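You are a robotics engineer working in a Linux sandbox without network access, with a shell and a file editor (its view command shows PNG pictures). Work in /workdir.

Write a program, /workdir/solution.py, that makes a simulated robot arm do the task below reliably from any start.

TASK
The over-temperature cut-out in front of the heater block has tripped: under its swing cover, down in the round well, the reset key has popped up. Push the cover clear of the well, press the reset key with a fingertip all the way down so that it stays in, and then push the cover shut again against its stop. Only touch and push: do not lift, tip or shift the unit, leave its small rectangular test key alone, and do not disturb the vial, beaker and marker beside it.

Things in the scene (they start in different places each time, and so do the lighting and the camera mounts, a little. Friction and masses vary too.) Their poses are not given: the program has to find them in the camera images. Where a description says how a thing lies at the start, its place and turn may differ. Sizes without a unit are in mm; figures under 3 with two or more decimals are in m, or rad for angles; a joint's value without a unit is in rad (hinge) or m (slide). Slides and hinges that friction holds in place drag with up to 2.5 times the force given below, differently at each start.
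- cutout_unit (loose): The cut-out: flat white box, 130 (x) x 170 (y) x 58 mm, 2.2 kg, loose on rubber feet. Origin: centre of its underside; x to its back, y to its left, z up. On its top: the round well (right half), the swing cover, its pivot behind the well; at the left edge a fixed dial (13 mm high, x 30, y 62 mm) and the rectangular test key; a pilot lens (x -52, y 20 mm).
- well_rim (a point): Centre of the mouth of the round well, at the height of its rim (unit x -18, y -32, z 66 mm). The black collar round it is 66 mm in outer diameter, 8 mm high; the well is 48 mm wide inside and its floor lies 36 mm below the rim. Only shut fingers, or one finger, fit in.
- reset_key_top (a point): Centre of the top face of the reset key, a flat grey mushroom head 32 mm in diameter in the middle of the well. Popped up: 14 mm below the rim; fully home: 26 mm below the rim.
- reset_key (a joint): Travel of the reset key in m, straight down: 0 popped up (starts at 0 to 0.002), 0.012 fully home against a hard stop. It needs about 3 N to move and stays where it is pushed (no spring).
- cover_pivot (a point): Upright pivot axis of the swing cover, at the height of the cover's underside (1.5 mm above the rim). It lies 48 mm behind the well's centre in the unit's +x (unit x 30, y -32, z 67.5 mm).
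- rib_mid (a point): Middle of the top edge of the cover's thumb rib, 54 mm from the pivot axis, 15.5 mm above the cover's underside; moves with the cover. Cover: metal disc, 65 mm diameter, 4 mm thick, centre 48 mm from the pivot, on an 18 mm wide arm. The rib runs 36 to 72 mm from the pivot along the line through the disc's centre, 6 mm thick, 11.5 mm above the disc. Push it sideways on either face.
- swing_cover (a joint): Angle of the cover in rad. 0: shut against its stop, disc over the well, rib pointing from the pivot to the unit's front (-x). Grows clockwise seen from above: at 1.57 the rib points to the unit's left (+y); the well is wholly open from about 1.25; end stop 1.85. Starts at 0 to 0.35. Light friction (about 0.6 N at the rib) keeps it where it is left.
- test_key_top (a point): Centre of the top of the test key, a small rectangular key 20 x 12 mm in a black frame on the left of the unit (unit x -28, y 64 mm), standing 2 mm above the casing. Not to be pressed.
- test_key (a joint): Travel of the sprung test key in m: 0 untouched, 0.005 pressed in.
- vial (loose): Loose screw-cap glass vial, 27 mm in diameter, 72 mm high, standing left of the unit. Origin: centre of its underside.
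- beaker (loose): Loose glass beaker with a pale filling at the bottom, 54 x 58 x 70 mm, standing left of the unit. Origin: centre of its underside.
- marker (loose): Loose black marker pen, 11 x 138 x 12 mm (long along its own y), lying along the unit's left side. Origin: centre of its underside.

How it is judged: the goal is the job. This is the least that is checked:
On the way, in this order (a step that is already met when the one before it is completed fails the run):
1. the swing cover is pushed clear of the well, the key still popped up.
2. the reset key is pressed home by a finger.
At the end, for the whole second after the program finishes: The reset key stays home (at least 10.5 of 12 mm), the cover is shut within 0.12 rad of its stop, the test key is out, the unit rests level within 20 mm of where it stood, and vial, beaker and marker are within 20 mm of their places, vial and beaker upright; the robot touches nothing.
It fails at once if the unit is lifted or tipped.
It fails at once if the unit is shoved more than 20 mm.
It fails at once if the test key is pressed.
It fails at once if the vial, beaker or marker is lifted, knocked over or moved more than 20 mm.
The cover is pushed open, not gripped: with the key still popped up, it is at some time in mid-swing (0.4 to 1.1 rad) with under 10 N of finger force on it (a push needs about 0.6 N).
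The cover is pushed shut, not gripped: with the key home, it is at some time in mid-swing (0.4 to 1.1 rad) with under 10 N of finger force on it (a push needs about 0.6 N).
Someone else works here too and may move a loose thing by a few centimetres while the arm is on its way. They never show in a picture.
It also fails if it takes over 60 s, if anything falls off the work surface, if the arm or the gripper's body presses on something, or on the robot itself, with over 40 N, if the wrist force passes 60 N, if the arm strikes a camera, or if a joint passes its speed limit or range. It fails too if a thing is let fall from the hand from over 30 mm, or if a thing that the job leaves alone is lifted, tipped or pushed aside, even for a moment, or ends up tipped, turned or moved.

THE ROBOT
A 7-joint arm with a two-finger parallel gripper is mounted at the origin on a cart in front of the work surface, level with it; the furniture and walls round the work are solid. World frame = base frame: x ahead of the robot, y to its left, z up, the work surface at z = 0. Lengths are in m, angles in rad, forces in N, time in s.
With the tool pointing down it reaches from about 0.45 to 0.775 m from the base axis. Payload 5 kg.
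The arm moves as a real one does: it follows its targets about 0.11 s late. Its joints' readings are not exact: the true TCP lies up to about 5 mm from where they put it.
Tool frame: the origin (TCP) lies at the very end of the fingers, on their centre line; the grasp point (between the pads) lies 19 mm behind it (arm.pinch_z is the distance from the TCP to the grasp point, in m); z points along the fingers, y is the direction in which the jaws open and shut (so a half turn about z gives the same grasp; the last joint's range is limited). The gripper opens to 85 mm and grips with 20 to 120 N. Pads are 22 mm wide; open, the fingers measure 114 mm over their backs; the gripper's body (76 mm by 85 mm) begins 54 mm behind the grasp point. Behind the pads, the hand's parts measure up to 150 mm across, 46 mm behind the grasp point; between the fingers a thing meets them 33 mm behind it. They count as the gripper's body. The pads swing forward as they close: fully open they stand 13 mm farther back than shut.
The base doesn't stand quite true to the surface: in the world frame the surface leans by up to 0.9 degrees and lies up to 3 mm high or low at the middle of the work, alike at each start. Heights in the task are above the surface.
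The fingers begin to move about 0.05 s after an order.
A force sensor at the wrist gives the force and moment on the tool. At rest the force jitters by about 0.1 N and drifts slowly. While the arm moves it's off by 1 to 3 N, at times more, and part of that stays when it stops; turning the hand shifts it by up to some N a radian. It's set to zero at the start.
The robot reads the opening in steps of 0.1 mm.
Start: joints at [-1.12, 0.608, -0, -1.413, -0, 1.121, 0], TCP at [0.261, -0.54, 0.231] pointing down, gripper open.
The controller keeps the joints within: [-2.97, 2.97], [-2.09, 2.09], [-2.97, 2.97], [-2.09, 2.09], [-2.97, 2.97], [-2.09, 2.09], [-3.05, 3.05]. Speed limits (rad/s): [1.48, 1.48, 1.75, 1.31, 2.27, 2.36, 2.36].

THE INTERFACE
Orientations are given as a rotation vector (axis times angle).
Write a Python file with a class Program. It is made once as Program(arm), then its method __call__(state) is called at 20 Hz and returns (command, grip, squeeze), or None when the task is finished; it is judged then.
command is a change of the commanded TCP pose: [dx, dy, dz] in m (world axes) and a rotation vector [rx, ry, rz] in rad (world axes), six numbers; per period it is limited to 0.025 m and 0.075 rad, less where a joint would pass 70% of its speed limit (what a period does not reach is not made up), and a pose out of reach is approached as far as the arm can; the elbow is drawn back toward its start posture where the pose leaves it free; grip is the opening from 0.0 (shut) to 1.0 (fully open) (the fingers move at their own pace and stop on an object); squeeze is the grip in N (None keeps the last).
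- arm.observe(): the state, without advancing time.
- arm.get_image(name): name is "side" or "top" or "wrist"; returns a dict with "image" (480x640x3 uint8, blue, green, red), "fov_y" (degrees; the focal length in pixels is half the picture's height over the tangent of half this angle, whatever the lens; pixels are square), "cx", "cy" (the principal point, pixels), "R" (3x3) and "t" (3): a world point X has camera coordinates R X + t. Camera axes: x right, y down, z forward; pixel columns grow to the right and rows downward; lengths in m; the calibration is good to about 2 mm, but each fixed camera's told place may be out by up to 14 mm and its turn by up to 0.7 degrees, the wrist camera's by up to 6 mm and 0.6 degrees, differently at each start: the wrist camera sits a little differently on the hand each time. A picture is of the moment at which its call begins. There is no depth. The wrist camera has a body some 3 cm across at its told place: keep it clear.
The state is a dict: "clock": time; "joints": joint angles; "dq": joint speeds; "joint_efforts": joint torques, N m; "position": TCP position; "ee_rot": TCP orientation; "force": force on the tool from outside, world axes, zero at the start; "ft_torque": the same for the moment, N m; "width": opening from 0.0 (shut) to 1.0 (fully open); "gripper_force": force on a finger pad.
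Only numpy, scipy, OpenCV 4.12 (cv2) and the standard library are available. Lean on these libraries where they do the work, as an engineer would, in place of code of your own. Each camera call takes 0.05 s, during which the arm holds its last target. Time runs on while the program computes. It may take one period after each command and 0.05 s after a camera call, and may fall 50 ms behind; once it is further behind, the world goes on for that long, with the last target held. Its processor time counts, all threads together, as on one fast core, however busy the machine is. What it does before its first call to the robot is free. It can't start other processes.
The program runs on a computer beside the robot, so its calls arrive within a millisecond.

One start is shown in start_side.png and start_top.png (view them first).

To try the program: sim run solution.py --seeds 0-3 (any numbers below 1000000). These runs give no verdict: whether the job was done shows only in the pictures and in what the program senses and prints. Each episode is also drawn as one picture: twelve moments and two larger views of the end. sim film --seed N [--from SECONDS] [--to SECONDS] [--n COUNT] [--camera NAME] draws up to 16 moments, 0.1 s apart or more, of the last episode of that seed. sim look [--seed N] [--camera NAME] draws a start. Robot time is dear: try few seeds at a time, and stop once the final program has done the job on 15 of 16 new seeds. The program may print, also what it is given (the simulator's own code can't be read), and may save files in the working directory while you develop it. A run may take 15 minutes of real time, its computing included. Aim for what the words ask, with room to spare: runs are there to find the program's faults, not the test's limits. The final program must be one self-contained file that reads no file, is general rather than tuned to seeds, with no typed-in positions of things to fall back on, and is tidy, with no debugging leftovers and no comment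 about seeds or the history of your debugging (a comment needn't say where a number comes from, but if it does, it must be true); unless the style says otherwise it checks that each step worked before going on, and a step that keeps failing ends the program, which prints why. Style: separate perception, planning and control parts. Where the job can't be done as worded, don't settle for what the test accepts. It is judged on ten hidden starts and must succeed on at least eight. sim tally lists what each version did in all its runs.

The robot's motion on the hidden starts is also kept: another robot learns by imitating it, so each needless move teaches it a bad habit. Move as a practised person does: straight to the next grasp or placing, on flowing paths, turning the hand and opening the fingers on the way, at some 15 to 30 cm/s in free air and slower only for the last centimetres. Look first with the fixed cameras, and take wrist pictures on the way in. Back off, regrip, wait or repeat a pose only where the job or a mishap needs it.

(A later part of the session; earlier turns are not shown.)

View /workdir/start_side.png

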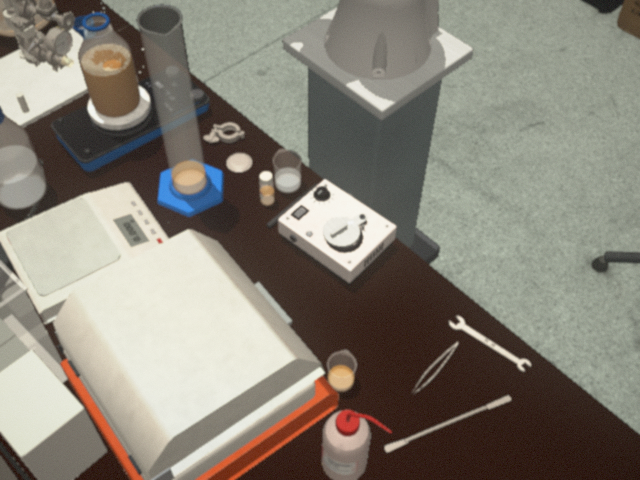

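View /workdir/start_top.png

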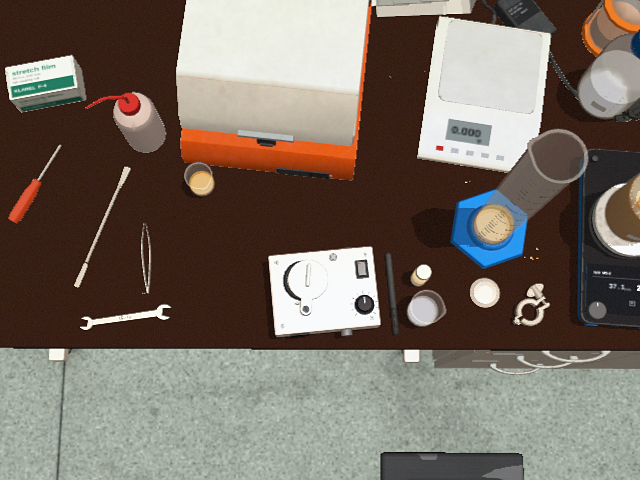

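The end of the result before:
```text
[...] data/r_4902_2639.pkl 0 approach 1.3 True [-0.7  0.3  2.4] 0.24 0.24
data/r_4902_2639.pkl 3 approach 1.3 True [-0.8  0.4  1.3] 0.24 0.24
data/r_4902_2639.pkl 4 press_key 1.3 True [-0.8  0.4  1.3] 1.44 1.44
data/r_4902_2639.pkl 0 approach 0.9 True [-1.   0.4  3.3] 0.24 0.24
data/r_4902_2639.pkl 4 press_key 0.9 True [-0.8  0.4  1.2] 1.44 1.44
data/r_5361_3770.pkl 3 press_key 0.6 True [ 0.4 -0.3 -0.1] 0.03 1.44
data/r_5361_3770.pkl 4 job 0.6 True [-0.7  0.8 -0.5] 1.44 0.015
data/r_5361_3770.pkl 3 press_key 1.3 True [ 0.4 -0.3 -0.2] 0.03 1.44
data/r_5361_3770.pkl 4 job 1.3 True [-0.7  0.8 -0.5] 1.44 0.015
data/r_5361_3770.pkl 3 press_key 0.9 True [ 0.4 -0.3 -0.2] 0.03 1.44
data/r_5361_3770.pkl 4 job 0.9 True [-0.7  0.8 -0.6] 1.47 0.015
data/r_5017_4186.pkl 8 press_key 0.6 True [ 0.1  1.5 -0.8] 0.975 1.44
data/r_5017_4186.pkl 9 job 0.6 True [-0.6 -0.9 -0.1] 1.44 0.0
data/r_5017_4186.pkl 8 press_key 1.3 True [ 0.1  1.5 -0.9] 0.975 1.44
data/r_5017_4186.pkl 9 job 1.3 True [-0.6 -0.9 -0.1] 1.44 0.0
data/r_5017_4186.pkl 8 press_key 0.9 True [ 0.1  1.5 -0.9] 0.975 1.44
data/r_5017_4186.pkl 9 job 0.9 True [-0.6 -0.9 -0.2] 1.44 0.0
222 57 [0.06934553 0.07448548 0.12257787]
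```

```bash
cd /workdir; sed -n '/^class Perception/,$p' solution.py; sed -n 1,35p solution.py; awk 'length>105{print FILENAME": "FNR}' solution.py
```

```text
class Perception:
    """What is known of the scene, and the looks that keep it current."""

    WORKSPACE = np.array([0.6, 0.35]), 0.32     # centre and half size of the area searched

    def __init__(self, arm):
        self.arm = arm
        self.mount = self.unit = self.cylinder = self.cover = None
        self.confirmed = False
        self.templates = {yaw: unit_template(yaw) for yaw in np.radians(np.arange(0, 360, 6))}

    def calibrate(self):
        state = self.arm.observe()
        self.mount = calibrate_wrist(Picture(self.arm.get_image("wrist")), state)

    def survey(self):
        """Find the unit and the tall cylinder with the top camera."""
        picture = Picture(self.arm.get_image("top"))
        rough = search_unit(picture, self.templates, *self.WORKSPACE)
        seen = refine_unit(picture, rough, 0.01)
        if seen is None:
            raise Mishap("the top camera does not show the cut-out unit")
        self.unit = level_pose(*seen.t[:2], yaw_of(seen))
        self.cover = cover_angle(picture, seen)
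        self.cylinder = find_cylinder(picture, self.WORKSPACE[0])

    def wrist_picture(self):
        state = self.arm.observe()
        picture = Picture(self.arm.get_image("wrist"))
        picture.view = self.mount @ tool_pose(state).inverse()
        picture.tip = picture.pixels(self.mount([11 * MM, 0, 0]))
        return picture

    def locate(self):
        """Look for the unit with the wrist camera, allowing that someone has moved it."""
        picture = self.wrist_picture()
        near = {yaw: template for yaw, template in self.templates.items()
                if np.cos(yaw - yaw_of(self.unit)) > np.cos(0.55)}
        rough = search_unit(picture, near, self.unit.t, 0.08)
        seen = refine_unit(picture, rough, 0.01, self.cover)
        self.confirmed = seen is not None
        if self.confirmed:
            self.unit = seen
        return picture

    def inspect(self):
        """Find the unit and its cover afresh."""
        self.cover = None
        picture = self.locate()
        if not self.confirmed:
            raise Mishap("the wrist camera does not show the cut-out unit")
        self.cover = cover_angle(picture, self.unit)

    def track(self, cover):
        """From close by, refresh the unit's pose and the cover's angle, expected near `cover`."""
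        picture = self.wrist_picture()
        seen = refine_unit(picture, self.unit, 3 * MM, cover)
        if seen is None:
            raise Mishap("the unit is not where it was last seen")
        self.unit, self.cover = seen, cover_angle(picture, seen)


# -------------------------------------------------------------------------------- planning
# A hand pose is six numbers: x, y, z, heading, and a lean from upright as a level rotation vector.

HEADING = np.radians(150)       # keeps the wrist camera away from the heater and the cylinder
AISLE_X, AISLE_Z, AISLE_END = 0.385, 0.31, 0.28     # free air along the bench's front edge
SHOULDER, UPPER_ARM, FOREARM, WRIST_HEIGHT = 0.36 * UP, 0.42, 0.4, 0.3
ELBOW_SPEED = 0.62
WRIST_ROOM, MAX_LEAN = 0.2, 0.14    # from the cylinder's axis to the wrist above the well
FINGERTIP = np.array([[sx * x, sy * y, 0] for x, y in ((9, 5.8), (10.5, 3))
                      for sx in (-1, 1) for sy in (-1, 1)]) * MM
PUSH_HEIGHT = RIB_TOP - 4.5 * MM    # the pads meet the rib, the fingers' wider backs pass over it
PUSH_RADIUS, RIB_GAP = 55 * MM, 8 * MM
HOP_HEIGHT, LOOK_HEIGHT = RIB_TOP + 12 * MM, 0.135
OPEN_ANGLE = 1.48
CRUISE, NEAR, PUSH, TOUCH, CREEP = 0.29, 0.15, 0.09, 0.03, 0.01      # speeds, m/s


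def hand_rotation(hand):
    return Rotation.from_rotvec([*hand[4:], 0]) * Rotation.from_euler("xz", [np.pi, hand[3]])


def elbow_angle(tcp):
    """The elbow's bend with the tool pointing down."""
    span = np.linalg.norm(tcp + WRIST_HEIGHT * UP - SHOULDER, axis=-1)
    return np.arccos(np.clip((span ** 2 - UPPER_ARM ** 2 - FOREARM ** 2) / (2 * UPPER_ARM * FOREARM), -1, 1))


class Trajectory:
    """Hand poses joined at the given speeds, with corners and speed changes rounded off."""

    def __init__(self, hands, speeds, rounding=0.3):
        hands, tick = np.asarray(hands), 0.01
        legs = np.linalg.norm(np.diff(hands[:, :3], axis=0), axis=1)
        turns = np.linalg.norm(np.diff(hands[:, 3:], axis=0), axis=1)
        knots = rounding / 2 + np.r_[0, np.cumsum(np.maximum(legs / speeds, turns / 1.3))]
        self.duration = knots[-1] + rounding / 2
        times = np.arange(0, self.duration + tick, tick)
        window = np.hanning(2 * round(rounding / tick / 2) + 1)
        sharp = np.column_stack([np.interp(times, knots, column) for column in hands.T])
        self.times, self.hands = times, convolve1d(sharp, window / window.sum(), axis=0, mode="nearest")

    def __call__(self, time):
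        return np.array([np.interp(time, self.times, column) for column in self.hands.T])


class Planner:
    """The moves of the job for one pose of the unit."""

    def __init__(self, unit, cylinder):
        self.unit = unit
        self.attitude = np.r_[HEADING, self.lean_from(cylinder)]
        self.fingertip = hand_rotation(self.hand(WELL)).apply(FINGERTIP) @ unit.R

    def lean_from(self, cylinder):
        """The lean that keeps the arm's wrist clear of the tall cylinder."""
        if cylinder is None:
            return np.zeros(2)
        away = at_height(self.unit(WELL) - cylinder, 0)
        distance = np.linalg.norm(away)
        lean = np.clip((WRIST_ROOM - distance) / WRIST_HEIGHT, 0, MAX_LEAN)
        return lean * np.cross(UP, away / distance)[:2]

    def hand(self, point):
        return np.r_[self.unit(point), self.attitude]

    def height(self, hand):
        return self.unit.inverse()(hand[:3])[2]

    def beside_rib(self, angle, side, gap=0.0, height=PUSH_HEIGHT):
        """Hand pose `gap` from the rib: side -1 is the face that opens, +1 the one that shuts."""
        along, across = rib_axes(angle)
        offset = RIB_HALF + (self.fingertip @ across).max() + gap
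        point = PIVOT + PUSH_RADIUS * along + side * offset * across
        return self.hand(at_height(point, height))

    def in_well(self, height):
        """Hand pose on the well's axis, or just off it so that leaning fingers are centred."""
        slant = self.unit.R.T @ np.cross([*self.attitude[1:], 0], UP)
        return self.hand(at_height(WELL - slant * (WELL[2] - KEY_HOME) / 2, height))

    def landing(self):
        return self.beside_rib(0.0, -1, RIB_GAP)

    def approach(self, start):
        """One curve down to the rib; from afar it follows the aisle past the tall glassware."""
        goal = self.landing()
        guides = [start[:3], goal[:3] + 0.12 * UP, goal[:3] + 0.04 * UP, goal[:3]]
        far = np.linalg.norm((goal - start)[:2]) > 0.3
        if far:
            turn_in = min(goal[1], AISLE_END)
            guides[1:1] = [[AISLE_X - 0.02, start[1] + 0.3, AISLE_Z],
                           [AISLE_X, turn_in - 0.2, AISLE_Z],
                           [AISLE_X + 0.02, turn_in, AISLE_Z - 0.02]]
        else:
            guides[1][2] = start[2]
        knots = np.r_[0, 0, 0, np.linspace(0, 1, len(guides) - 2), 1, 1, 1]
        points = BSpline(knots, np.array(guides), 3)(np.linspace(0, 1, 200))
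        run = np.r_[0, np.cumsum(np.linalg.norm(np.diff(points, axis=0), axis=1))]
        turned = np.minimum(run / run[-1] / 0.87, 1)[:, None]
        hands = np.hstack([points, start[3:] + turned * (goal - start)[3:]])
        speeds = np.minimum(np.sqrt(0.06 ** 2 + 1.2 * run), 0.06 + 1.3 * (run[-1] - run))
        elbow_limit = ELBOW_SPEED * np.diff(run) / (abs(np.diff(elbow_angle(points))) + 1e-9)
        return Trajectory(hands, np.minimum(speeds[1:], np.minimum(elbow_limit, CRUISE)))

    def open_cover(self, start):
        arc = [self.beside_rib(angle, -1) for angle in np.linspace(0, OPEN_ANGLE, 25)]
        return Trajectory([start, *arc], PUSH)

    def press_key(self, start):
        """Over to the well and down it, to a little past the key's stop."""
        stops = [(max(PUSH_HEIGHT + 3 * MM, self.height(start) - 0.03), NEAR),
                 (KEY_UP + 5 * MM, PUSH), (KEY_HOME + 3 * MM, TOUCH), (KEY_HOME - 5 * MM, CREEP)]
        return Trajectory([start, *(self.in_well(z) for z, _ in stops)], [v for _, v in stops])

    def shut_cover(self, start, cover):
        """Up out of the well, over the rib, down behind it and round to a little past the stop."""
        hop = [self.in_well(HOP_HEIGHT - 5 * MM)] if self.height(start) < RIB_TOP else []
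        hop += [self.beside_rib(cover, 1, RIB_GAP + 2 * MM, HOP_HEIGHT)]
        angles = np.linspace(cover, -0.11, 60)
        arc = [self.beside_rib(cover, 1, RIB_GAP + 2 * MM)] + [self.beside_rib(a, 1) for a in angles]
        speeds = np.r_[[NEAR] * len(hop), PUSH, np.interp(angles, [0.04, 0.3], [CREEP, PUSH])]
        return Trajectory([start, *hop, *arc], speeds)

    def withdraw(self, start, back_off=0.0):
        """Straight up to where the camera sees the unit, easing off the shut rib if asked."""
        eased = start + np.r_[self.unit.R @ [0, back_off, back_off / 2], 0, 0, 0]
        clear = eased.copy()
        clear[2] = max(clear[2], self.unit.t[2] + LOOK_HEIGHT)
        return Trajectory([start, eased, clear], [PUSH, NEAR * 1.3])


# --------------------------------------------------------------------------------- control

class Controller:
    """Turns hand poses into commands, and keeps the commanded pose and the latest state."""

    DELAY, SETTLING = 0.049, 0.055      # the arm's response to its target: dead time, time constant
    SQUEEZE = 20.0

    def __init__(self, arm):
        self.arm = arm
        self.state = arm.observe()
        tool = tool_pose(self.state)
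        self.hand = np.r_[tool.t, yaw_of(tool), 0, 0]
        self.history = deque([np.r_[self.state["clock"], tool.t]], maxlen=20)

    def command(self, target):
        step = target - self.hand
        step /= max(1, np.linalg.norm(step[:3]) / 0.022, np.linalg.norm(step[3:]) / 0.074)
        turn = hand_rotation(self.hand + step) * hand_rotation(self.hand).inv()
        now = self.arm.observe()["clock"]
        self.history.append(np.r_[now, self.hand[:3]])
        self.hand = self.hand + step
        self.history.append(np.r_[now + 0.999 * PERIOD, self.hand[:3]])
        return np.r_[step[:3], turn.as_rotvec()], 0.0, self.SQUEEZE

    def ease(self):
        """A command back to just short of where the arm is, so that it stops pressing at once."""
        here = self.state["position"]
        return self.command(np.r_[here + 0.5 * (here - self.hand[:3]), self.hand[3:]])

    def resync(self):
        """Allow for any part of past commands that the arm's speed limits have cut."""
        past = np.array(self.history)
        ages = np.arange(0.005, 0.35, 0.01)
        targets = [np.interp(self.state["clock"] - self.DELAY - ages, past[:, 0], c) for c in past[:, 1:].T]
        due = np.average(targets, axis=1, weights=np.exp(-ages / self.SETTLING))
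        error = self.state["position"] - due
        cut = 0.5 * (error - np.clip(error, -0.3 * MM, 0.3 * MM))
        self.hand[:3] += cut
        for entry in self.history:
            entry[1:] += cut

    def follow(self, trajectory):
        """The trajectory's pose for each coming period; time lost to pictures is made up gently."""
        began, time = self.arm.observe()["clock"], PERIOD
        while time < trajectory.duration - PERIOD:
            time = min(self.arm.observe()["clock"] - began + 2 * PERIOD, time + 1.3 * PERIOD)
            yield trajectory(time)


class Program:
    """The job, step by step, each step checked and tried again if it fails."""

    ATTEMPTS = 3
    LOOK_DISTANCES = (0.22, 0.14, 0.075, 0.035)      # from the landing, for pictures on the way in
    BUMP, DRAG, KEY_STOP, COVER_STOP = 10.0, 4.5, 12.0, 3.0     # forces, N

    def __init__(self, arm):
        self.scene = Perception(arm)
        self.control = Controller(arm)
        self.steps = self.job()

    def __call__(self, state):
        self.control.state = state
        return next(self.steps, None)

    def plan(self):
        return Planner(self.scene.unit, self.scene.cylinder)

    def fingertip(self):
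        """The TCP in the unit's frame."""
        return self.scene.unit.inverse()(self.control.state["position"])

    def force(self):
        """The force on the tool, in the unit's axes."""
        return self.scene.unit.R.T @ self.control.state["force"]

    def guard(self, rest, doing):
        if np.linalg.norm(self.force() - rest) > self.BUMP:
            raise Mishap(f"the fingers met something while {doing}")

    def job(self):
        key_home = False
        for attempt in range(self.ATTEMPTS):
            try:
                if self.scene.unit is None:
                    self.scene.calibrate()
                    self.scene.survey()
                else:
                    self.scene.inspect()
                if not key_home:
                    if not self.scene.confirmed or self.scene.cover < COVER_CLEAR:
                        yield from self.approach()
                        yield from self.open_cover()
                    yield from self.press_key()
                    key_home = True
                yield from self.shut_cover()
                print("Done: the key is home and the cover is shut.")
                return
            except Mishap as mishap:
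                print(f"Attempt {attempt + 1} failed: {mishap}.")
                if self.scene.unit is not None:
                    yield self.control.ease()
                    yield from self.withdraw()
        print("Stopped: the job is not done, for the reasons above.")

    def approach(self):
        """Fly to the rib, steering toward the unit as the wrist pictures place it."""
        control, plan = self.control, self.plan()
        planned = goal = plan.landing()
        shift, looks, rest = np.zeros(6), list(self.LOOK_DISTANCES), self.force()
        for hand in control.follow(plan.approach(control.hand)):
            distance = np.linalg.norm((hand - planned)[:3])
            control.resync()
            if looks and distance < looks[0]:
                looks, rest = [d for d in looks if d < distance], self.force()
                self.scene.locate()
                goal = self.plan().landing()
                if not self.scene.confirmed and distance > 0.022:
                    looks = [0.8 * distance] + looks
            if not looks:
                self.guard(rest, "coming down beside the rib")
                if not self.scene.confirmed:
                    raise Mishap("the wrist camera lost the unit on the way in")
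                if np.linalg.norm((goal - planned - shift)[:3]) > 0.3 * distance + 2 * MM:
                    raise Mishap("the unit was moved at the last moment")
            pull = 0.3 * (goal - planned - shift)
            shift += pull / max(1, np.linalg.norm(pull[:3]) / (5 * MM))
            yield control.command(hand + shift)

    def open_cover(self):
        control, rest = self.control, self.force()
        lift = 0.0
        for hand in control.follow(self.plan().open_cover(control.hand)):
            self.guard(rest, "pushing the cover open")
            if (self.force() - rest)[2] > self.DRAG:    # the fingers' backs rub on the rib
                lift = min(lift + 0.5 * MM, 2 * MM)
            hand[2] += lift
            yield control.command(hand)
        self.scene.track(OPEN_ANGLE)
        if self.scene.cover < COVER_CLEAR:
            raise Mishap(f"the cover opened only to {self.scene.cover:.2f} rad")

    def press_key(self):
        control, rest = self.control, self.force()
        for hand in control.follow(self.plan().press_key(control.hand)):
            height = self.fingertip()[2]
            if height > KEY_UP + 4 * MM:
                self.guard(rest, "entering the well")
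            elif (self.force() - rest)[2] > self.KEY_STOP:
                if height > KEY_HOME + 3.5 * MM:
                    raise Mishap(f"the key stopped {(height - KEY_HOME) / MM:.0f} mm short of home")
                yield control.ease()
                return
            yield control.command(hand)
        raise Mishap("the key's stop was not felt")

    def shut_cover(self):
        control, plan = self.control, self.plan()
        shut = self.scene.unit.inverse()(plan.beside_rib(0.0, 1)[:3])
        recent = deque(maxlen=5)
        for hand in control.follow(plan.shut_cover(control.hand, self.scene.cover)):
            tip = self.fingertip()
            if recent and np.linalg.norm((tip - shut)[:2]) < 6 * MM and tip[2] < RIB_TOP:
                if (self.force() - np.median(recent, axis=0))[1] > self.COVER_STOP:
                    break
            elif tip[2] > WELL[2]:
                recent.append(self.force())
                self.guard(np.median(recent, axis=0), "pushing the cover shut")
            yield control.command(hand)
        else:
            raise Mishap("the cover's stop was not felt")
        yield control.ease()
        yield from self.withdraw(back_off=4 * MM)
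        self.scene.inspect()
        if self.scene.cover > 0.08:
            raise Mishap(f"the cover is still {self.scene.cover:.2f} rad open")

    def withdraw(self, back_off=0.0):
        for hand in self.control.follow(self.plan().withdraw(self.control.hand, back_off)):
            yield self.control.command(hand)
"""Reset the over-temperature cut-out: push the cover open, press the key, push the cover shut.

Everything is done with the shut fingertips. The top camera finds the unit; the wrist
camera, calibrated against the fingers it sees, locates it exactly on the way in; the
wrist force tells when the key and the cover have reached their stops.
"""
from collections import deque

import cv2
import numpy as np
from scipy.interpolate import BSpline
from scipy.ndimage import convolve1d
from scipy.optimize import least_squares
from scipy.spatial.transform import Rotation

cv2.setNumThreads(1)

MM = 1e-3
PERIOD = 0.05
UP = np.array([0.0, 0.0, 1.0])

# The cut-out unit, in its own frame.
BOX = np.array([65, 85, 58]) * MM           # half length, half width, height
BOX_ROUNDING, PLINTH = 3 * MM, 17.3 * MM   # the white casing stands on a dark plinth
DIAL, DIAL_RADIUS = np.array([30, 62, 59]) * MM, 16 * MM
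TEST_KEY, TEST_FRAME = np.array([-28, 64, 59.5]) * MM, np.array([15, 10.1]) * MM
WELL, COLLAR_RADIUS = np.array([-18, -32, 66]) * MM, 32.3 * MM
KEY_UP, KEY_HOME = 52 * MM, 40 * MM
PIVOT = np.array([30, -32, 0]) * MM
SCREW_TOP, SCREW_RADIUS = 74 * MM, 5.5 * MM
DISC_OFFSET, DISC_RADIUS, DISC_TOP = 48 * MM, 32.5 * MM, 71.5 * MM
RIB_SPAN, RIB_HALF, RIB_TOP = (36 * MM, 72 * MM), 3 * MM, 83 * MM
COVER_CLEAR, COVER_END = 1.3, 1.85


solution.py: 411
solution.py: 552
```

```bash
cd /workdir; python3 - <<'E'
s=open('solution.py').read()
def R(a,b):
    global s
    assert s.count(a)==1,a
    s=s.replace(a,b)
R("RIB_SPAN, RIB_HALF, RIB_TOP = (36 * MM, 72 * MM), 3 * MM","RIB_HALF, RIB_TOP = 3 * MM")
R("17.3 * MM   #","17.3 * MM    #")
R("locates it exactly on","locates it closely on")
R('''    return np.arccos(np.clip((span ** 2 - UPPER_ARM ** 2 - FOREARM ** 2) / (2 * UPPER_ARM * FOREARM), -1, 1))''','''    cosine = (span ** 2 - UPPER_ARM ** 2 - FOREARM ** 2) / (2 * UPPER_ARM * FOREARM)
    return np.arccos(np.clip(cosine, -1, 1))''')
R('''        targets = [np.interp(self.state["clock"] - self.DELAY - ages, past[:, 0], c) for c in past[:, 1:].T]
''','''        times = self.state["clock"] - self.DELAY - ages
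        targets = [np.interp(times, past[:, 0], column) for column in past[:, 1:].T]
''')
R("ELBOW_SPEED = 0.62\n","ELBOW_SPEED, TURN_SPEED = 0.62, 1.3     # rad/s\n");R("turns / 1.3","turns / TURN_SPEED")
R("FINGERTIP = np","# Outline of the shut pads in the tool frame.\nFINGERTIP = np")
R('''        far = np.linalg.norm((goal - start)[:2]) > 0.3
        if far:''','''        if np.linalg.norm((goal - start)[:2]) > 0.3:''')
R("4.5, 12.0, 3.0","4.5, 13.0, 3.0")
R('''        control, rest = self.control, self.force()
        lift = 0.0
''','''        """Push the rib round until the well is clear, and see that it is."""
        control, rest, lift = self.control, self.force(), 0.0
''')
R('''    def press_key(self):
''','''    def press_key(self):
        """Press until a hard stop is felt, which must be at the key's home depth."""
''')
R('''    def shut_cover(self):
''','''    def shut_cover(self):
        """Push the rib back until its stop is felt, then lift off and see that the cover is shut."""
''')
open('solution.py','w').write(s)
E
python3 -m pyflakes solution.py 2>/dev/null; sim run solution.py --seeds 100-107
```

```text
seed 100: ran (12.8 s)
  peaks (forces smoothed over 0.04 s; joint_speed as a share of its limit): {'wrist_N': 24.57, 'joint_speed': 0.58}
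  printed:
    Done: the key is home and the cover is shut.
seed 101: ran (12.6 s)
  peaks (forces smoothed over 0.04 s; joint_speed as a share of its limit): {'wrist_N': 18.71, 'joint_speed': 0.63}
  printed:
    Done: the key is home and the cover is shut.
seed 102: ran (13.1 s)
  peaks (forces smoothed over 0.04 s; joint_speed as a share of its limit): {'wrist_N': 18.6, 'joint_speed': 0.51}
  printed:
    Done: the key is home and the cover is shut.
seed 103: ran (12.4 s)
  peaks (forces smoothed over 0.04 s; joint_speed as a share of its limit): {'wrist_N': 21.58, 'joint_speed': 0.58}
  printed:
    Done: the key is home and the cover is shut.
seed 104: ran (12.5 s)
  peaks (forces smoothed over 0.04 s; joint_speed as a share of its limit): {'wrist_N': 26.12, 'joint_speed': 0.6}
  printed:
    Done: the key is home and the cover is shut.
seed 105: ran (12.5 s)
  peaks (forces smoothed over 0.04 s; joint_speed as a share of its limit): {'wrist_N': 32.21, 'joint_speed': 0.51}
  printed:
    Done: the key is home and the cover is shut.
seed 106: ran (12.45 s)
  peaks (forces smoothed over 0.04 s; joint_speed as a share of its limit): {'wrist_N': 24.15, 'joint_speed': 0.62}
  printed:
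    Done: the key is home and the cover is shut.
seed 107: ran (13.0 s)
  peaks (forces smoothed over 0.04 s; joint_speed as a share of its limit): {'wrist_N': 23.83, 'joint_speed': 0.67}
  printed:
    Done: the key is home and the cover is shut.
seed 100 drawn, picture: /workdir/pics/film_42_100.png
seed 101 drawn, picture: /workdir/pics/film_42_101.png
seed 102 drawn, picture: /workdir/pics/film_42_102.png
seed 103 drawn, picture: /workdir/pics/film_42_103.png
seed 104 drawn, picture: /workdir/pics/film_42_104.png
seed 105 drawn, picture: /workdir/pics/film_42_105.png
seed 106 drawn, picture: /workdir/pics/film_42_106.png
seed 107 drawn, picture: /workdir/pics/film_42_107.png
8 run
```

```bash
cd /workdir; sim run solution.py --seeds 108-115 | grep -v drawn; cat > mo.py <<'E'
import cv2,glob,numpy as np
for k,r in enumerate((range(100,108),range(108,116))):
    T=[]
    for s in r:
        im=cv2.imread(sorted(glob.glob(f'pics/film_*_{s}.png'))[-1])
        z=lambda x,y:cv2.resize(im[y+55:y+185,x+70:x+210],(242,225),interpolation=cv2.INTER_CUBIC)
        T.append(np.hstack([np.vstack([z(0,0),z(900,450)]),im[675:1125,:600]]))
    cv2.imwrite(f'z{k}.png',np.vstack([np.hstack(T[i:i+2]) for i in range(0,8,2)]))
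E
python3 mo.py
```

View /workdir/z0.png

View /workdir/z1.png

```text
seed 108: ran (12.7 s)
  peaks (forces smoothed over 0.04 s; joint_speed as a share of its limit): {'wrist_N': 26.53, 'joint_speed': 0.66}
  printed:
    Done: the key is home and the cover is shut.
seed 109: ran (12.2 s)
  peaks (forces smoothed over 0.04 s; joint_speed as a share of its limit): {'wrist_N': 30.59, 'joint_speed': 0.63}
  printed:
    Done: the key is home and the cover is shut.
seed 110: ran (12.32 s, 0.07 s of it while the program computed)
  peaks (forces smoothed over 0.04 s; joint_speed as a share of its limit): {'wrist_N': 29.72, 'joint_speed': 0.66}
  printed:
    Done: the key is home and the cover is shut.
seed 111: ran (13.15 s)
  peaks (forces smoothed over 0.04 s; joint_speed as a share of its limit): {'wrist_N': 26.59, 'joint_speed': 0.67}
  printed:
    Done: the key is home and the cover is shut.
seed 112: ran (12.45 s)
  peaks (forces smoothed over 0.04 s; joint_speed as a share of its limit): {'wrist_N': 34.76, 'joint_speed': 0.45}
  printed:
    Done: the key is home and the cover is shut.
seed 113: ran (12.25 s)
  peaks (forces smoothed over 0.04 s; joint_speed as a share of its limit): {'wrist_N': 32.96, 'joint_speed': 0.52}
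  printed:
    Done: the key is home and the cover is shut.
seed 114: ran (12.35 s)
  peaks (forces smoothed over 0.04 s; joint_speed as a share of its limit): {'wrist_N': 34.27, 'joint_speed': 0.63}
  printed:
    Done: the key is home and the cover is shut.
seed 115: ran (12.3 s)
  peaks (forces smoothed over 0.04 s; joint_speed as a share of its limit): {'wrist_N': 34.49, 'joint_speed': 0.58}
  printed:
    Done: the key is home and the cover is shut.
8 run
```

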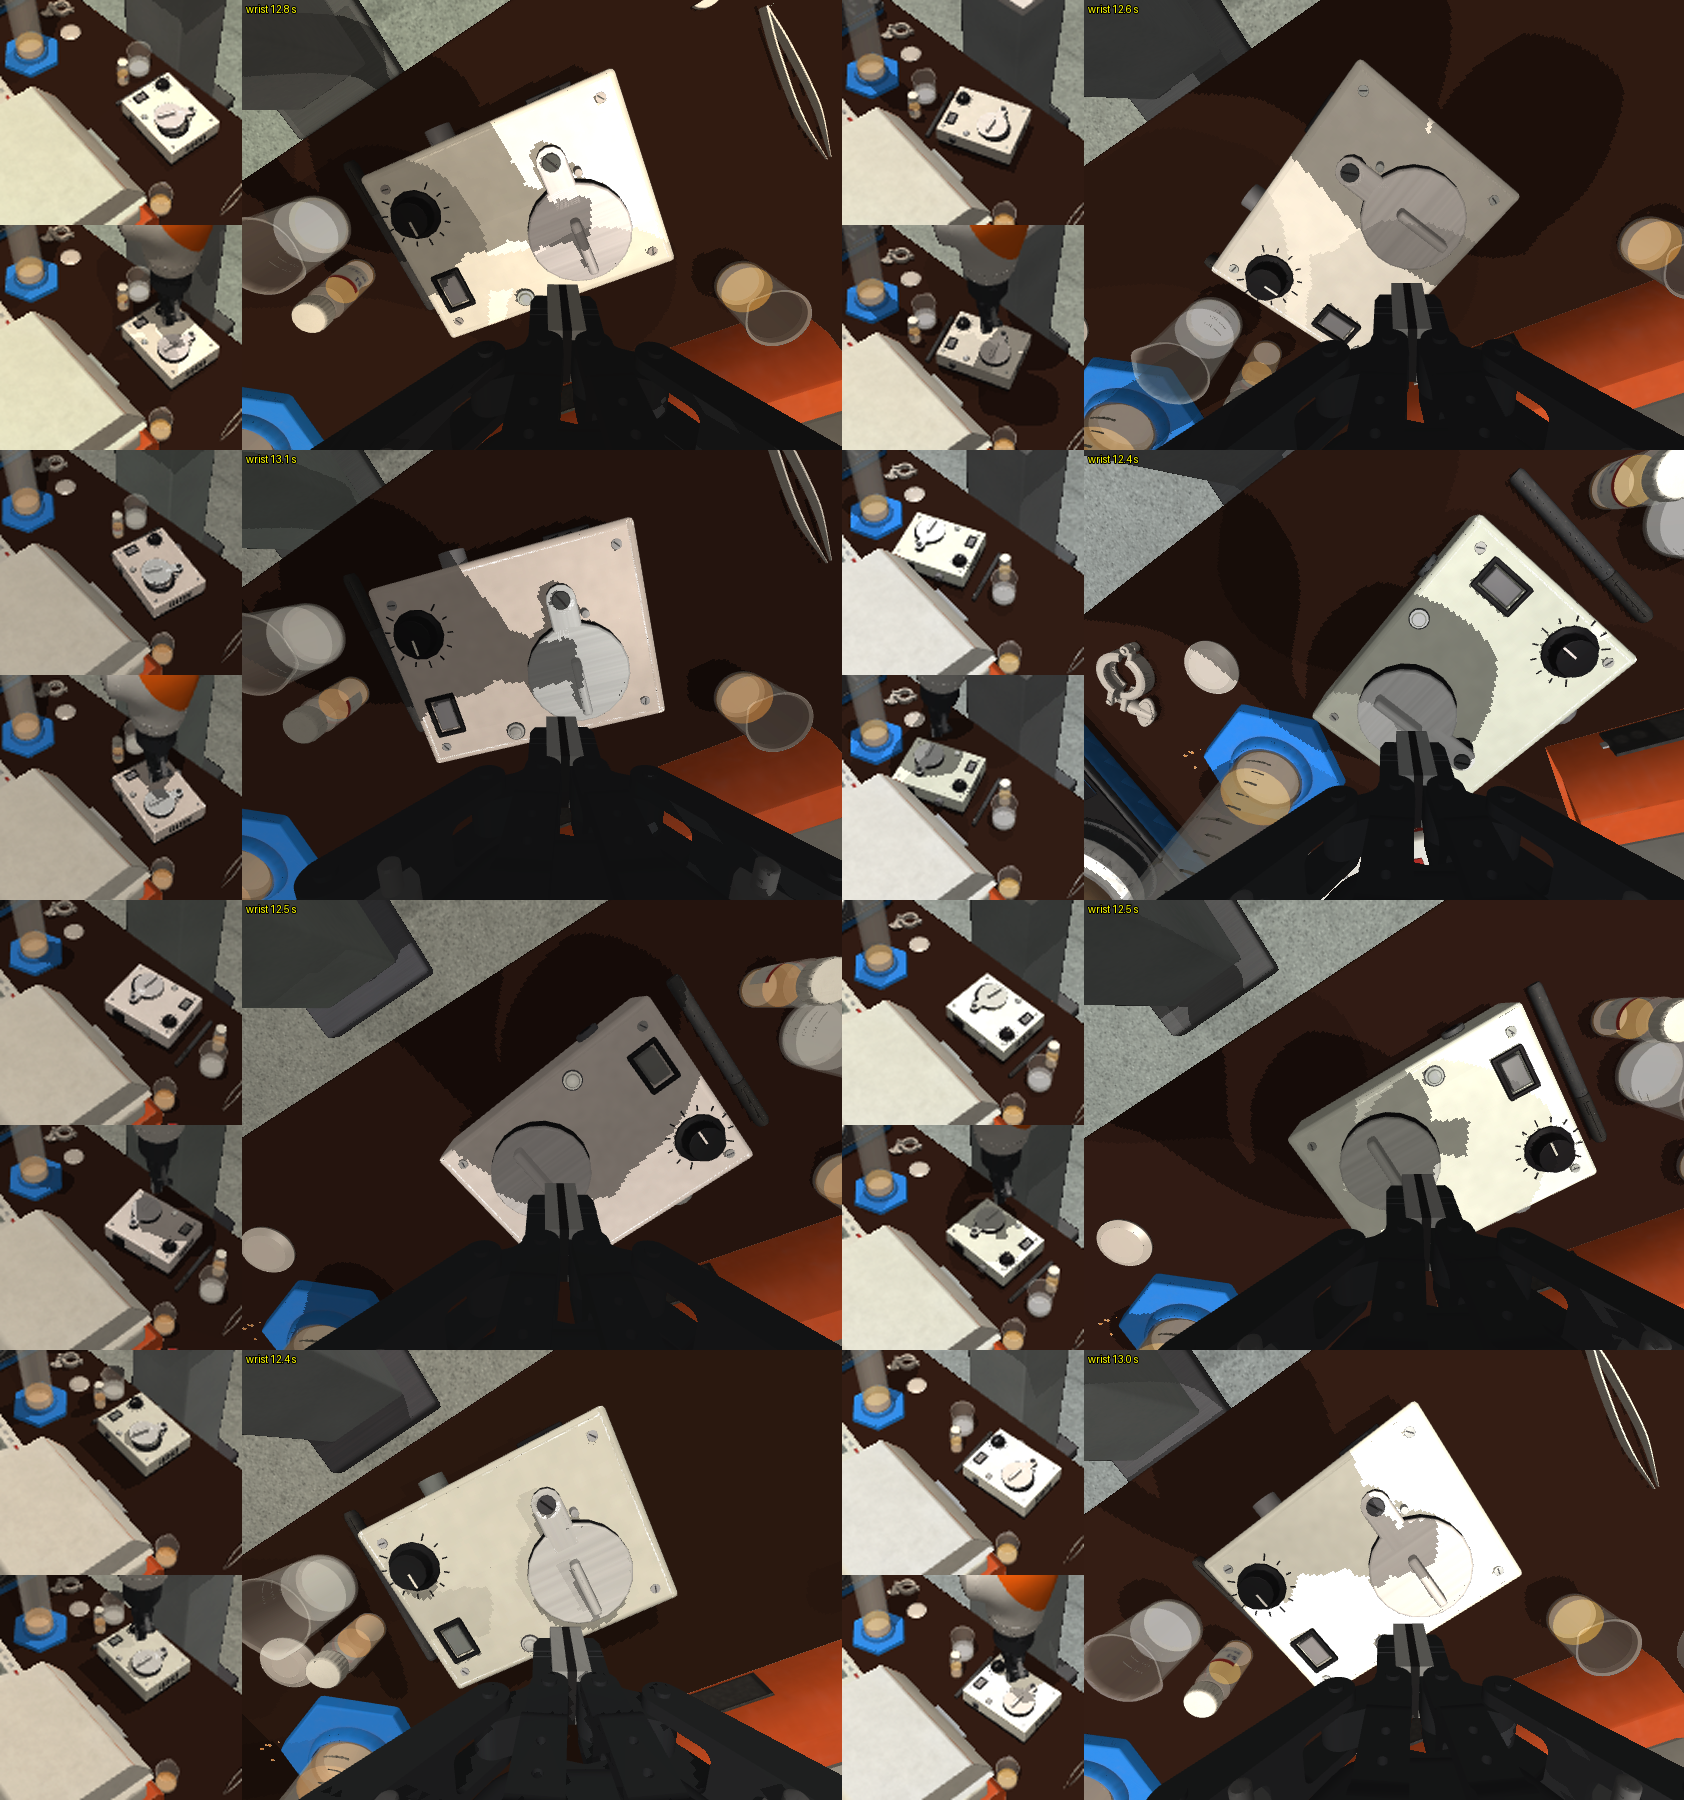

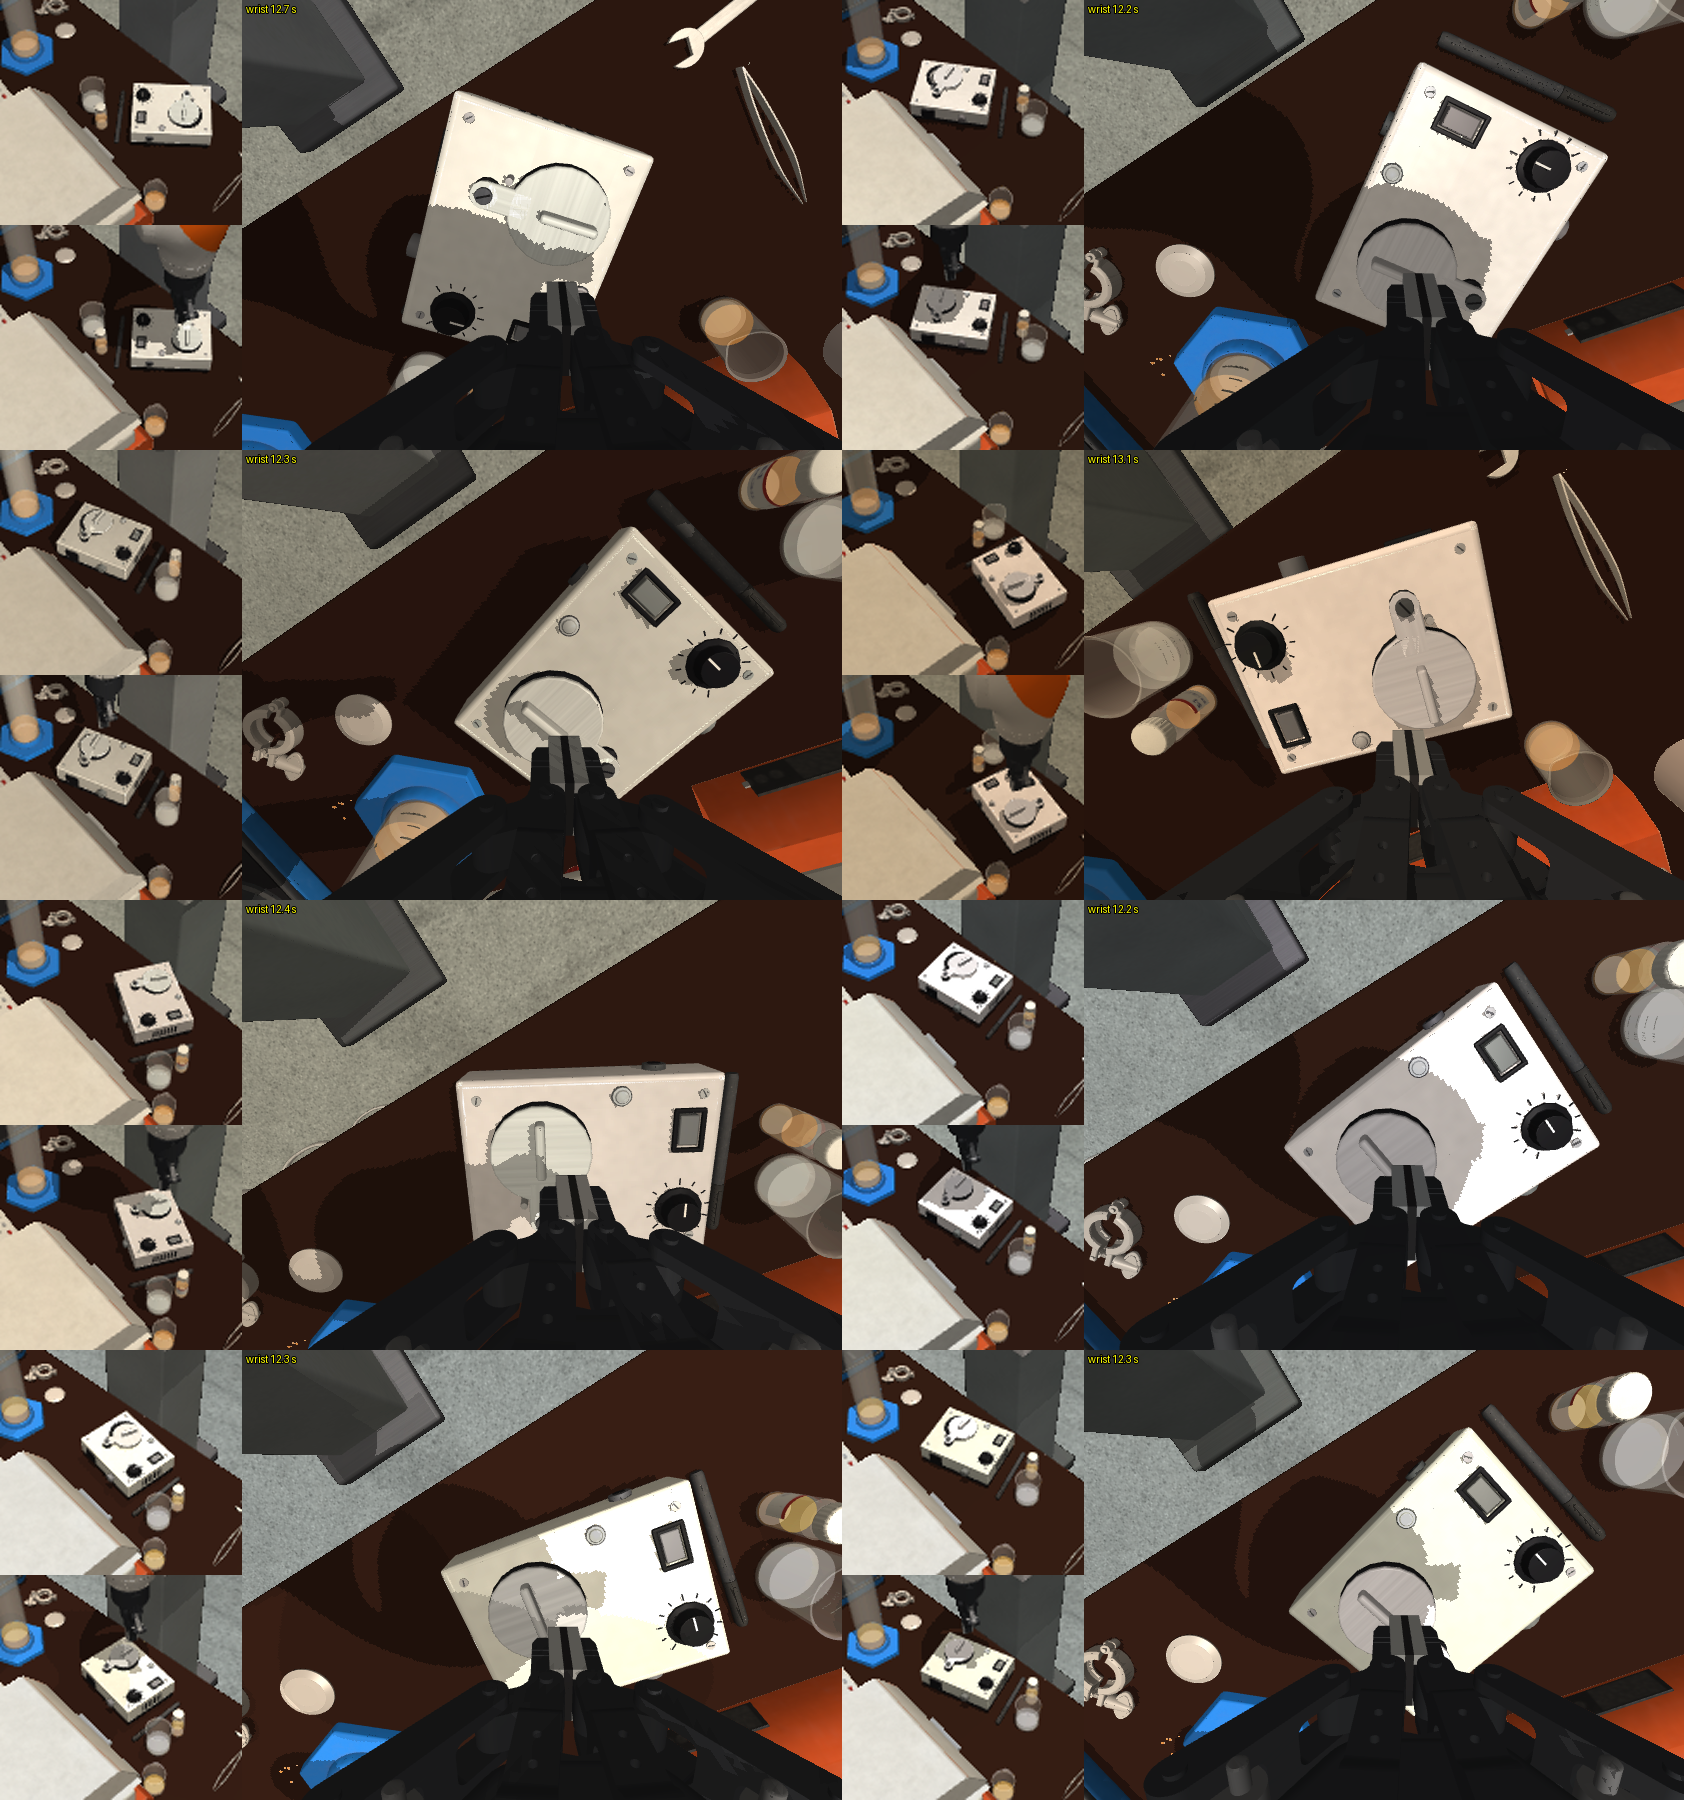

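```bash
cd /workdir; sim film --seed 108 --from 4.5 --to 11 --n 16 --camera wrist; sim tally solution.py; cp $(ls -t pics/part_108* | head -1) z.png; rm -rf dbg.py inj.py exp.py __pycache__; grep -n "open(\|pickle\|seed" solution.py
```

View /workdir/z.png

```text
picture: /workdir/pics/part_1_108.png
version 1, probe.py: 2 runs, on seeds 0-1; peak wrist force 0 N, highest fall 0 mm, largest shift of a thing to be left alone 0 mm
version 2, probe.py: 10 runs, on seeds 2-11; peak wrist force 0 N, highest fall 0 mm, largest shift of a thing to be left alone 0 mm
version 3, probe2.py: 2 runs, on seeds 1-2; peak wrist force 5 N, highest fall 0 mm, largest shift of a thing to be left alone 0 mm
version 4, dbg.py: 1 runs, on seeds 2; peak wrist force 29 N, highest fall 0 mm, largest shift of a thing to be left alone 0 mm
version 5, dbg.py: 4 runs, on seeds 0-3; peak wrist force 26 N, highest fall 0 mm, largest shift of a thing to be left alone 0 mm
version 6, dbg.py: 6 runs, on seeds 4-9; peak wrist force 34 N, highest fall 0 mm, largest shift of a thing to be left alone 0 mm
version 7, dbg.py: 5 runs, on seeds 0,7,9-11; peak wrist force 37 N, highest fall 0 mm, largest shift of a thing to be left alone 0 mm
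version 8, exp.py: 1 runs, on seeds 9; peak wrist force 28 N, highest fall 0 mm, largest shift of a thing to be left alone 0 mm
version 9, inj.py: 3 runs, on seeds 2,6,10; peak wrist force 26 N, highest fall 0 mm, largest shift of a thing to be left alone 0 mm
version 10, solution.py as it stands: 16 runs, on seeds 100-115; peak wrist force 35 N, highest fall 0 mm, largest shift of a thing to be left alone 0 mm
ls: cannot access 'pics/part_108*': No such file or directory
cp: missing destination file operand after 'z.png'
Try 'cp --help' for more information.
```

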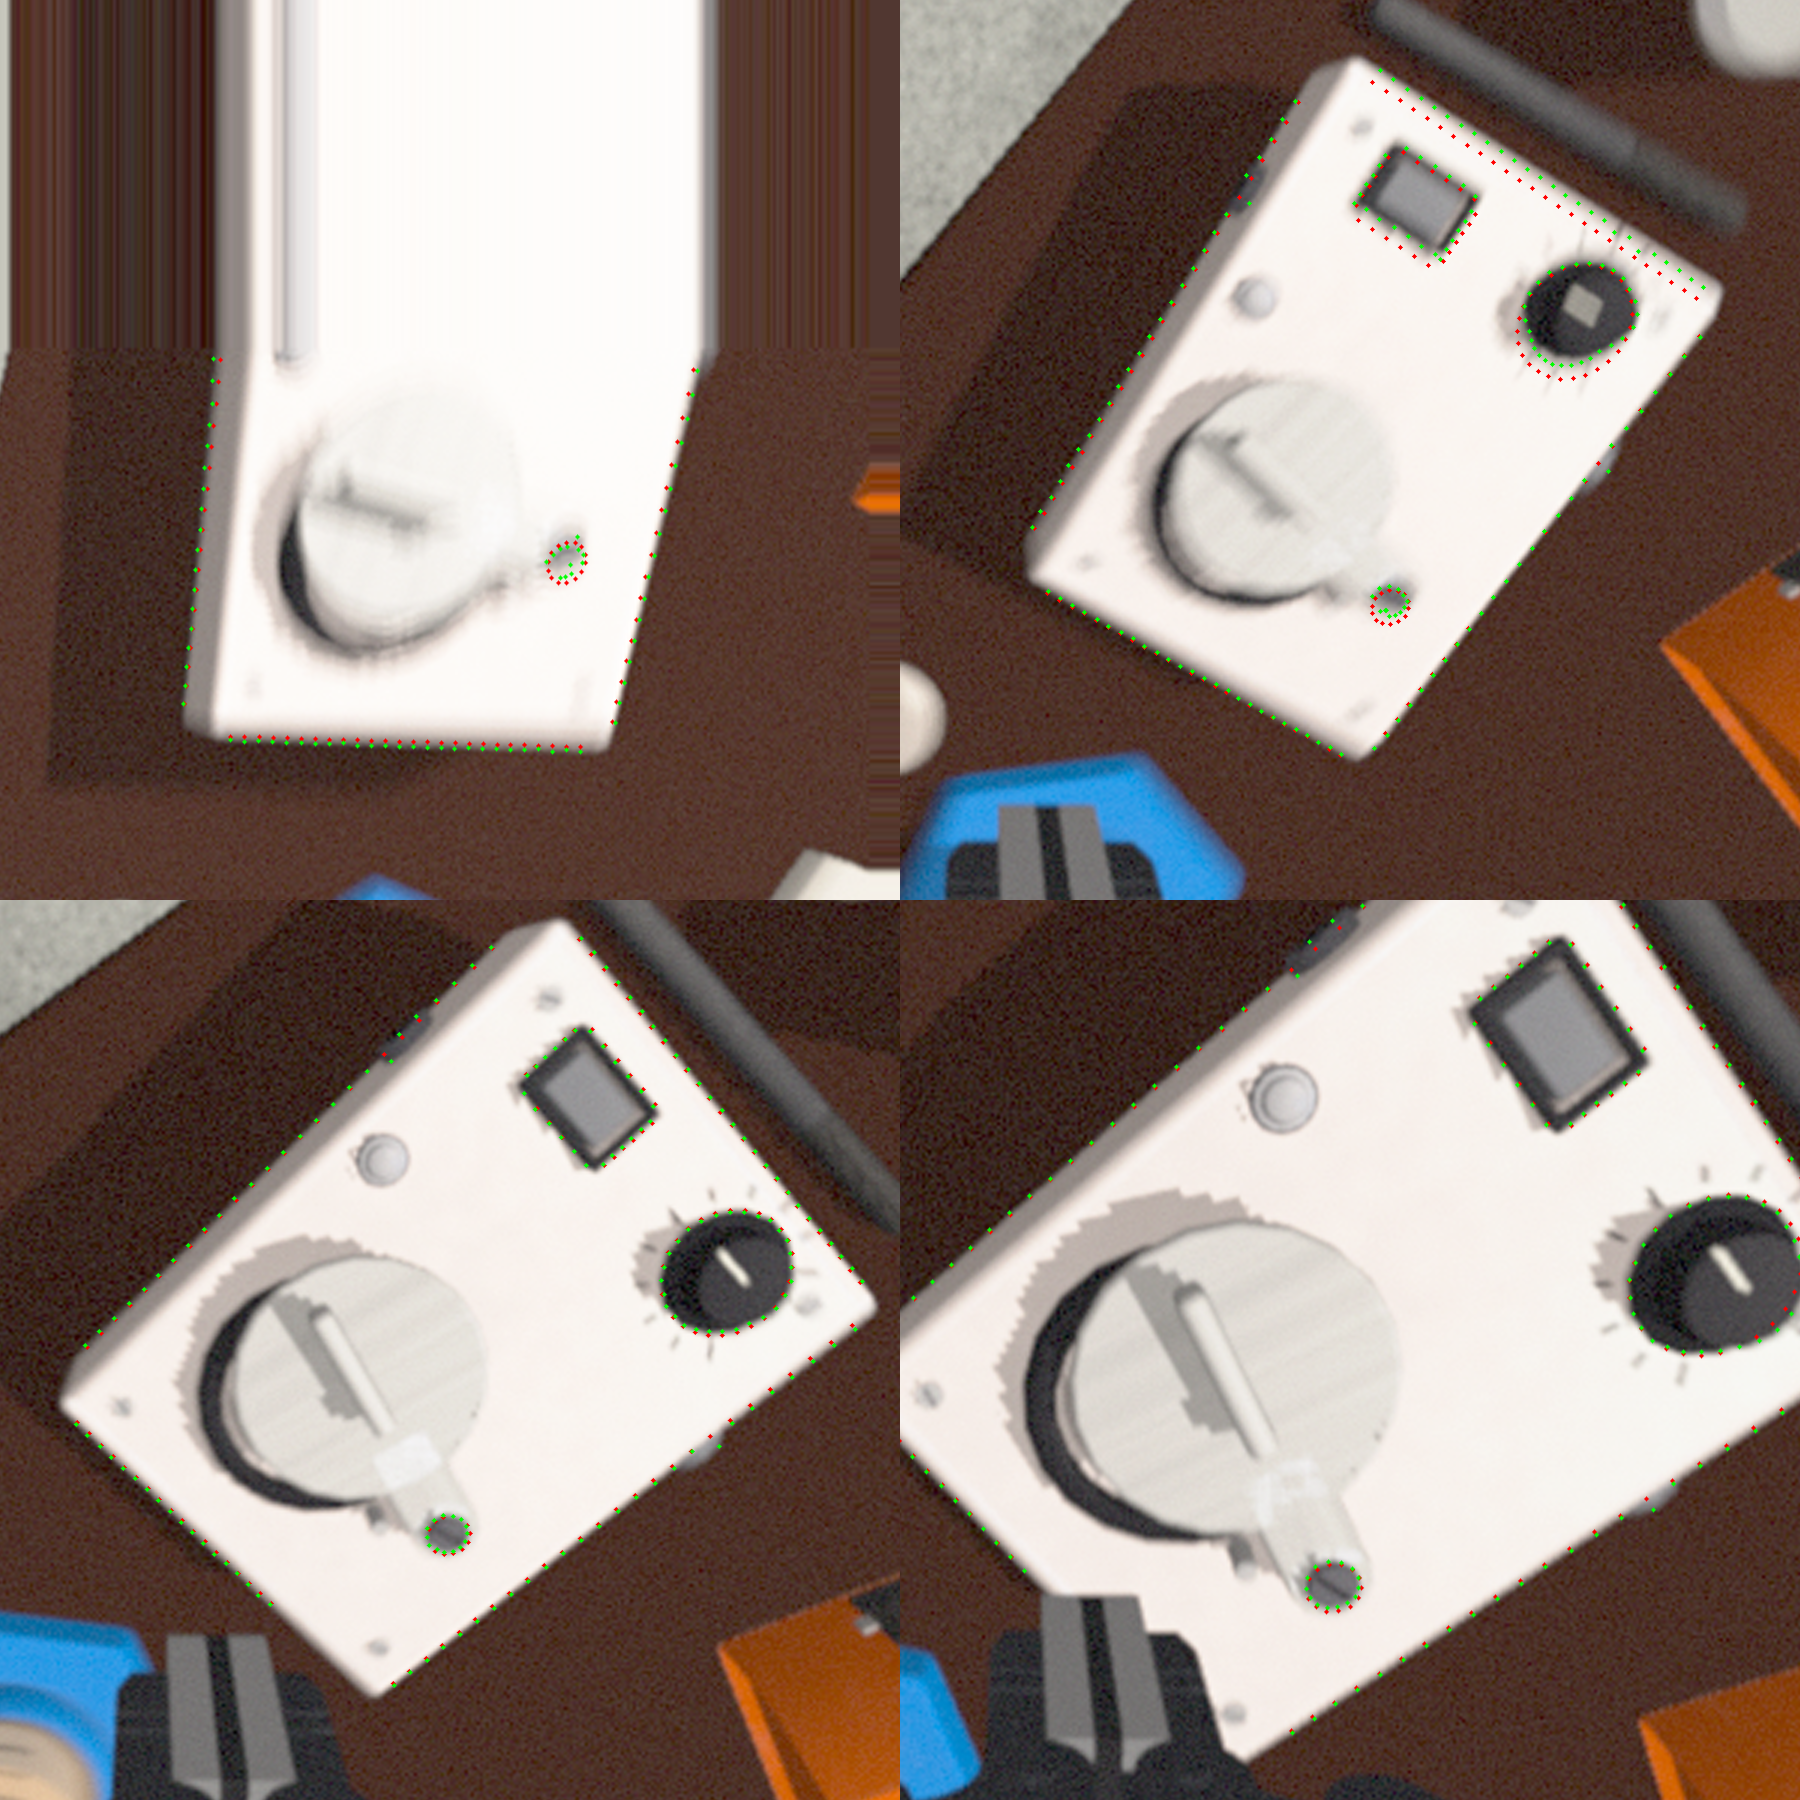

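View /workdir/pics/part_1_108.png

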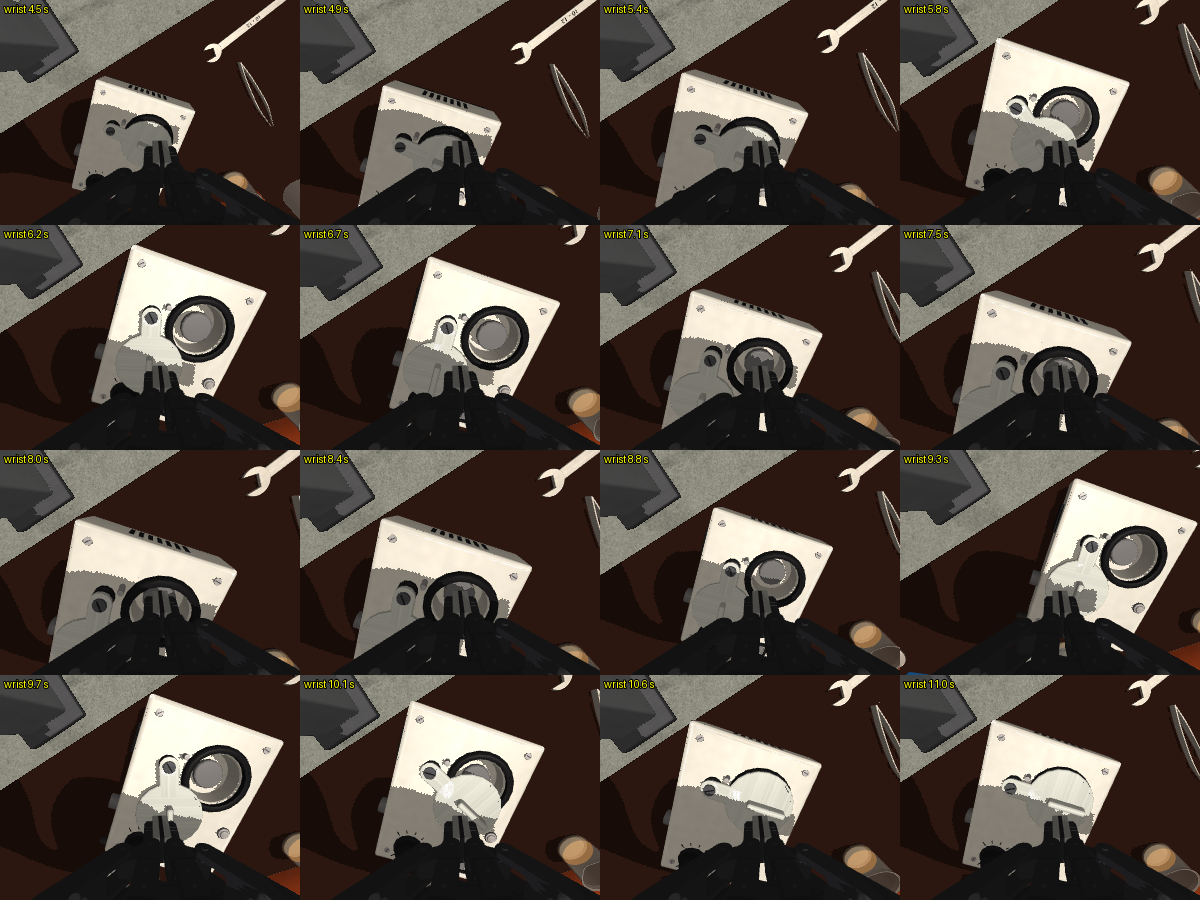

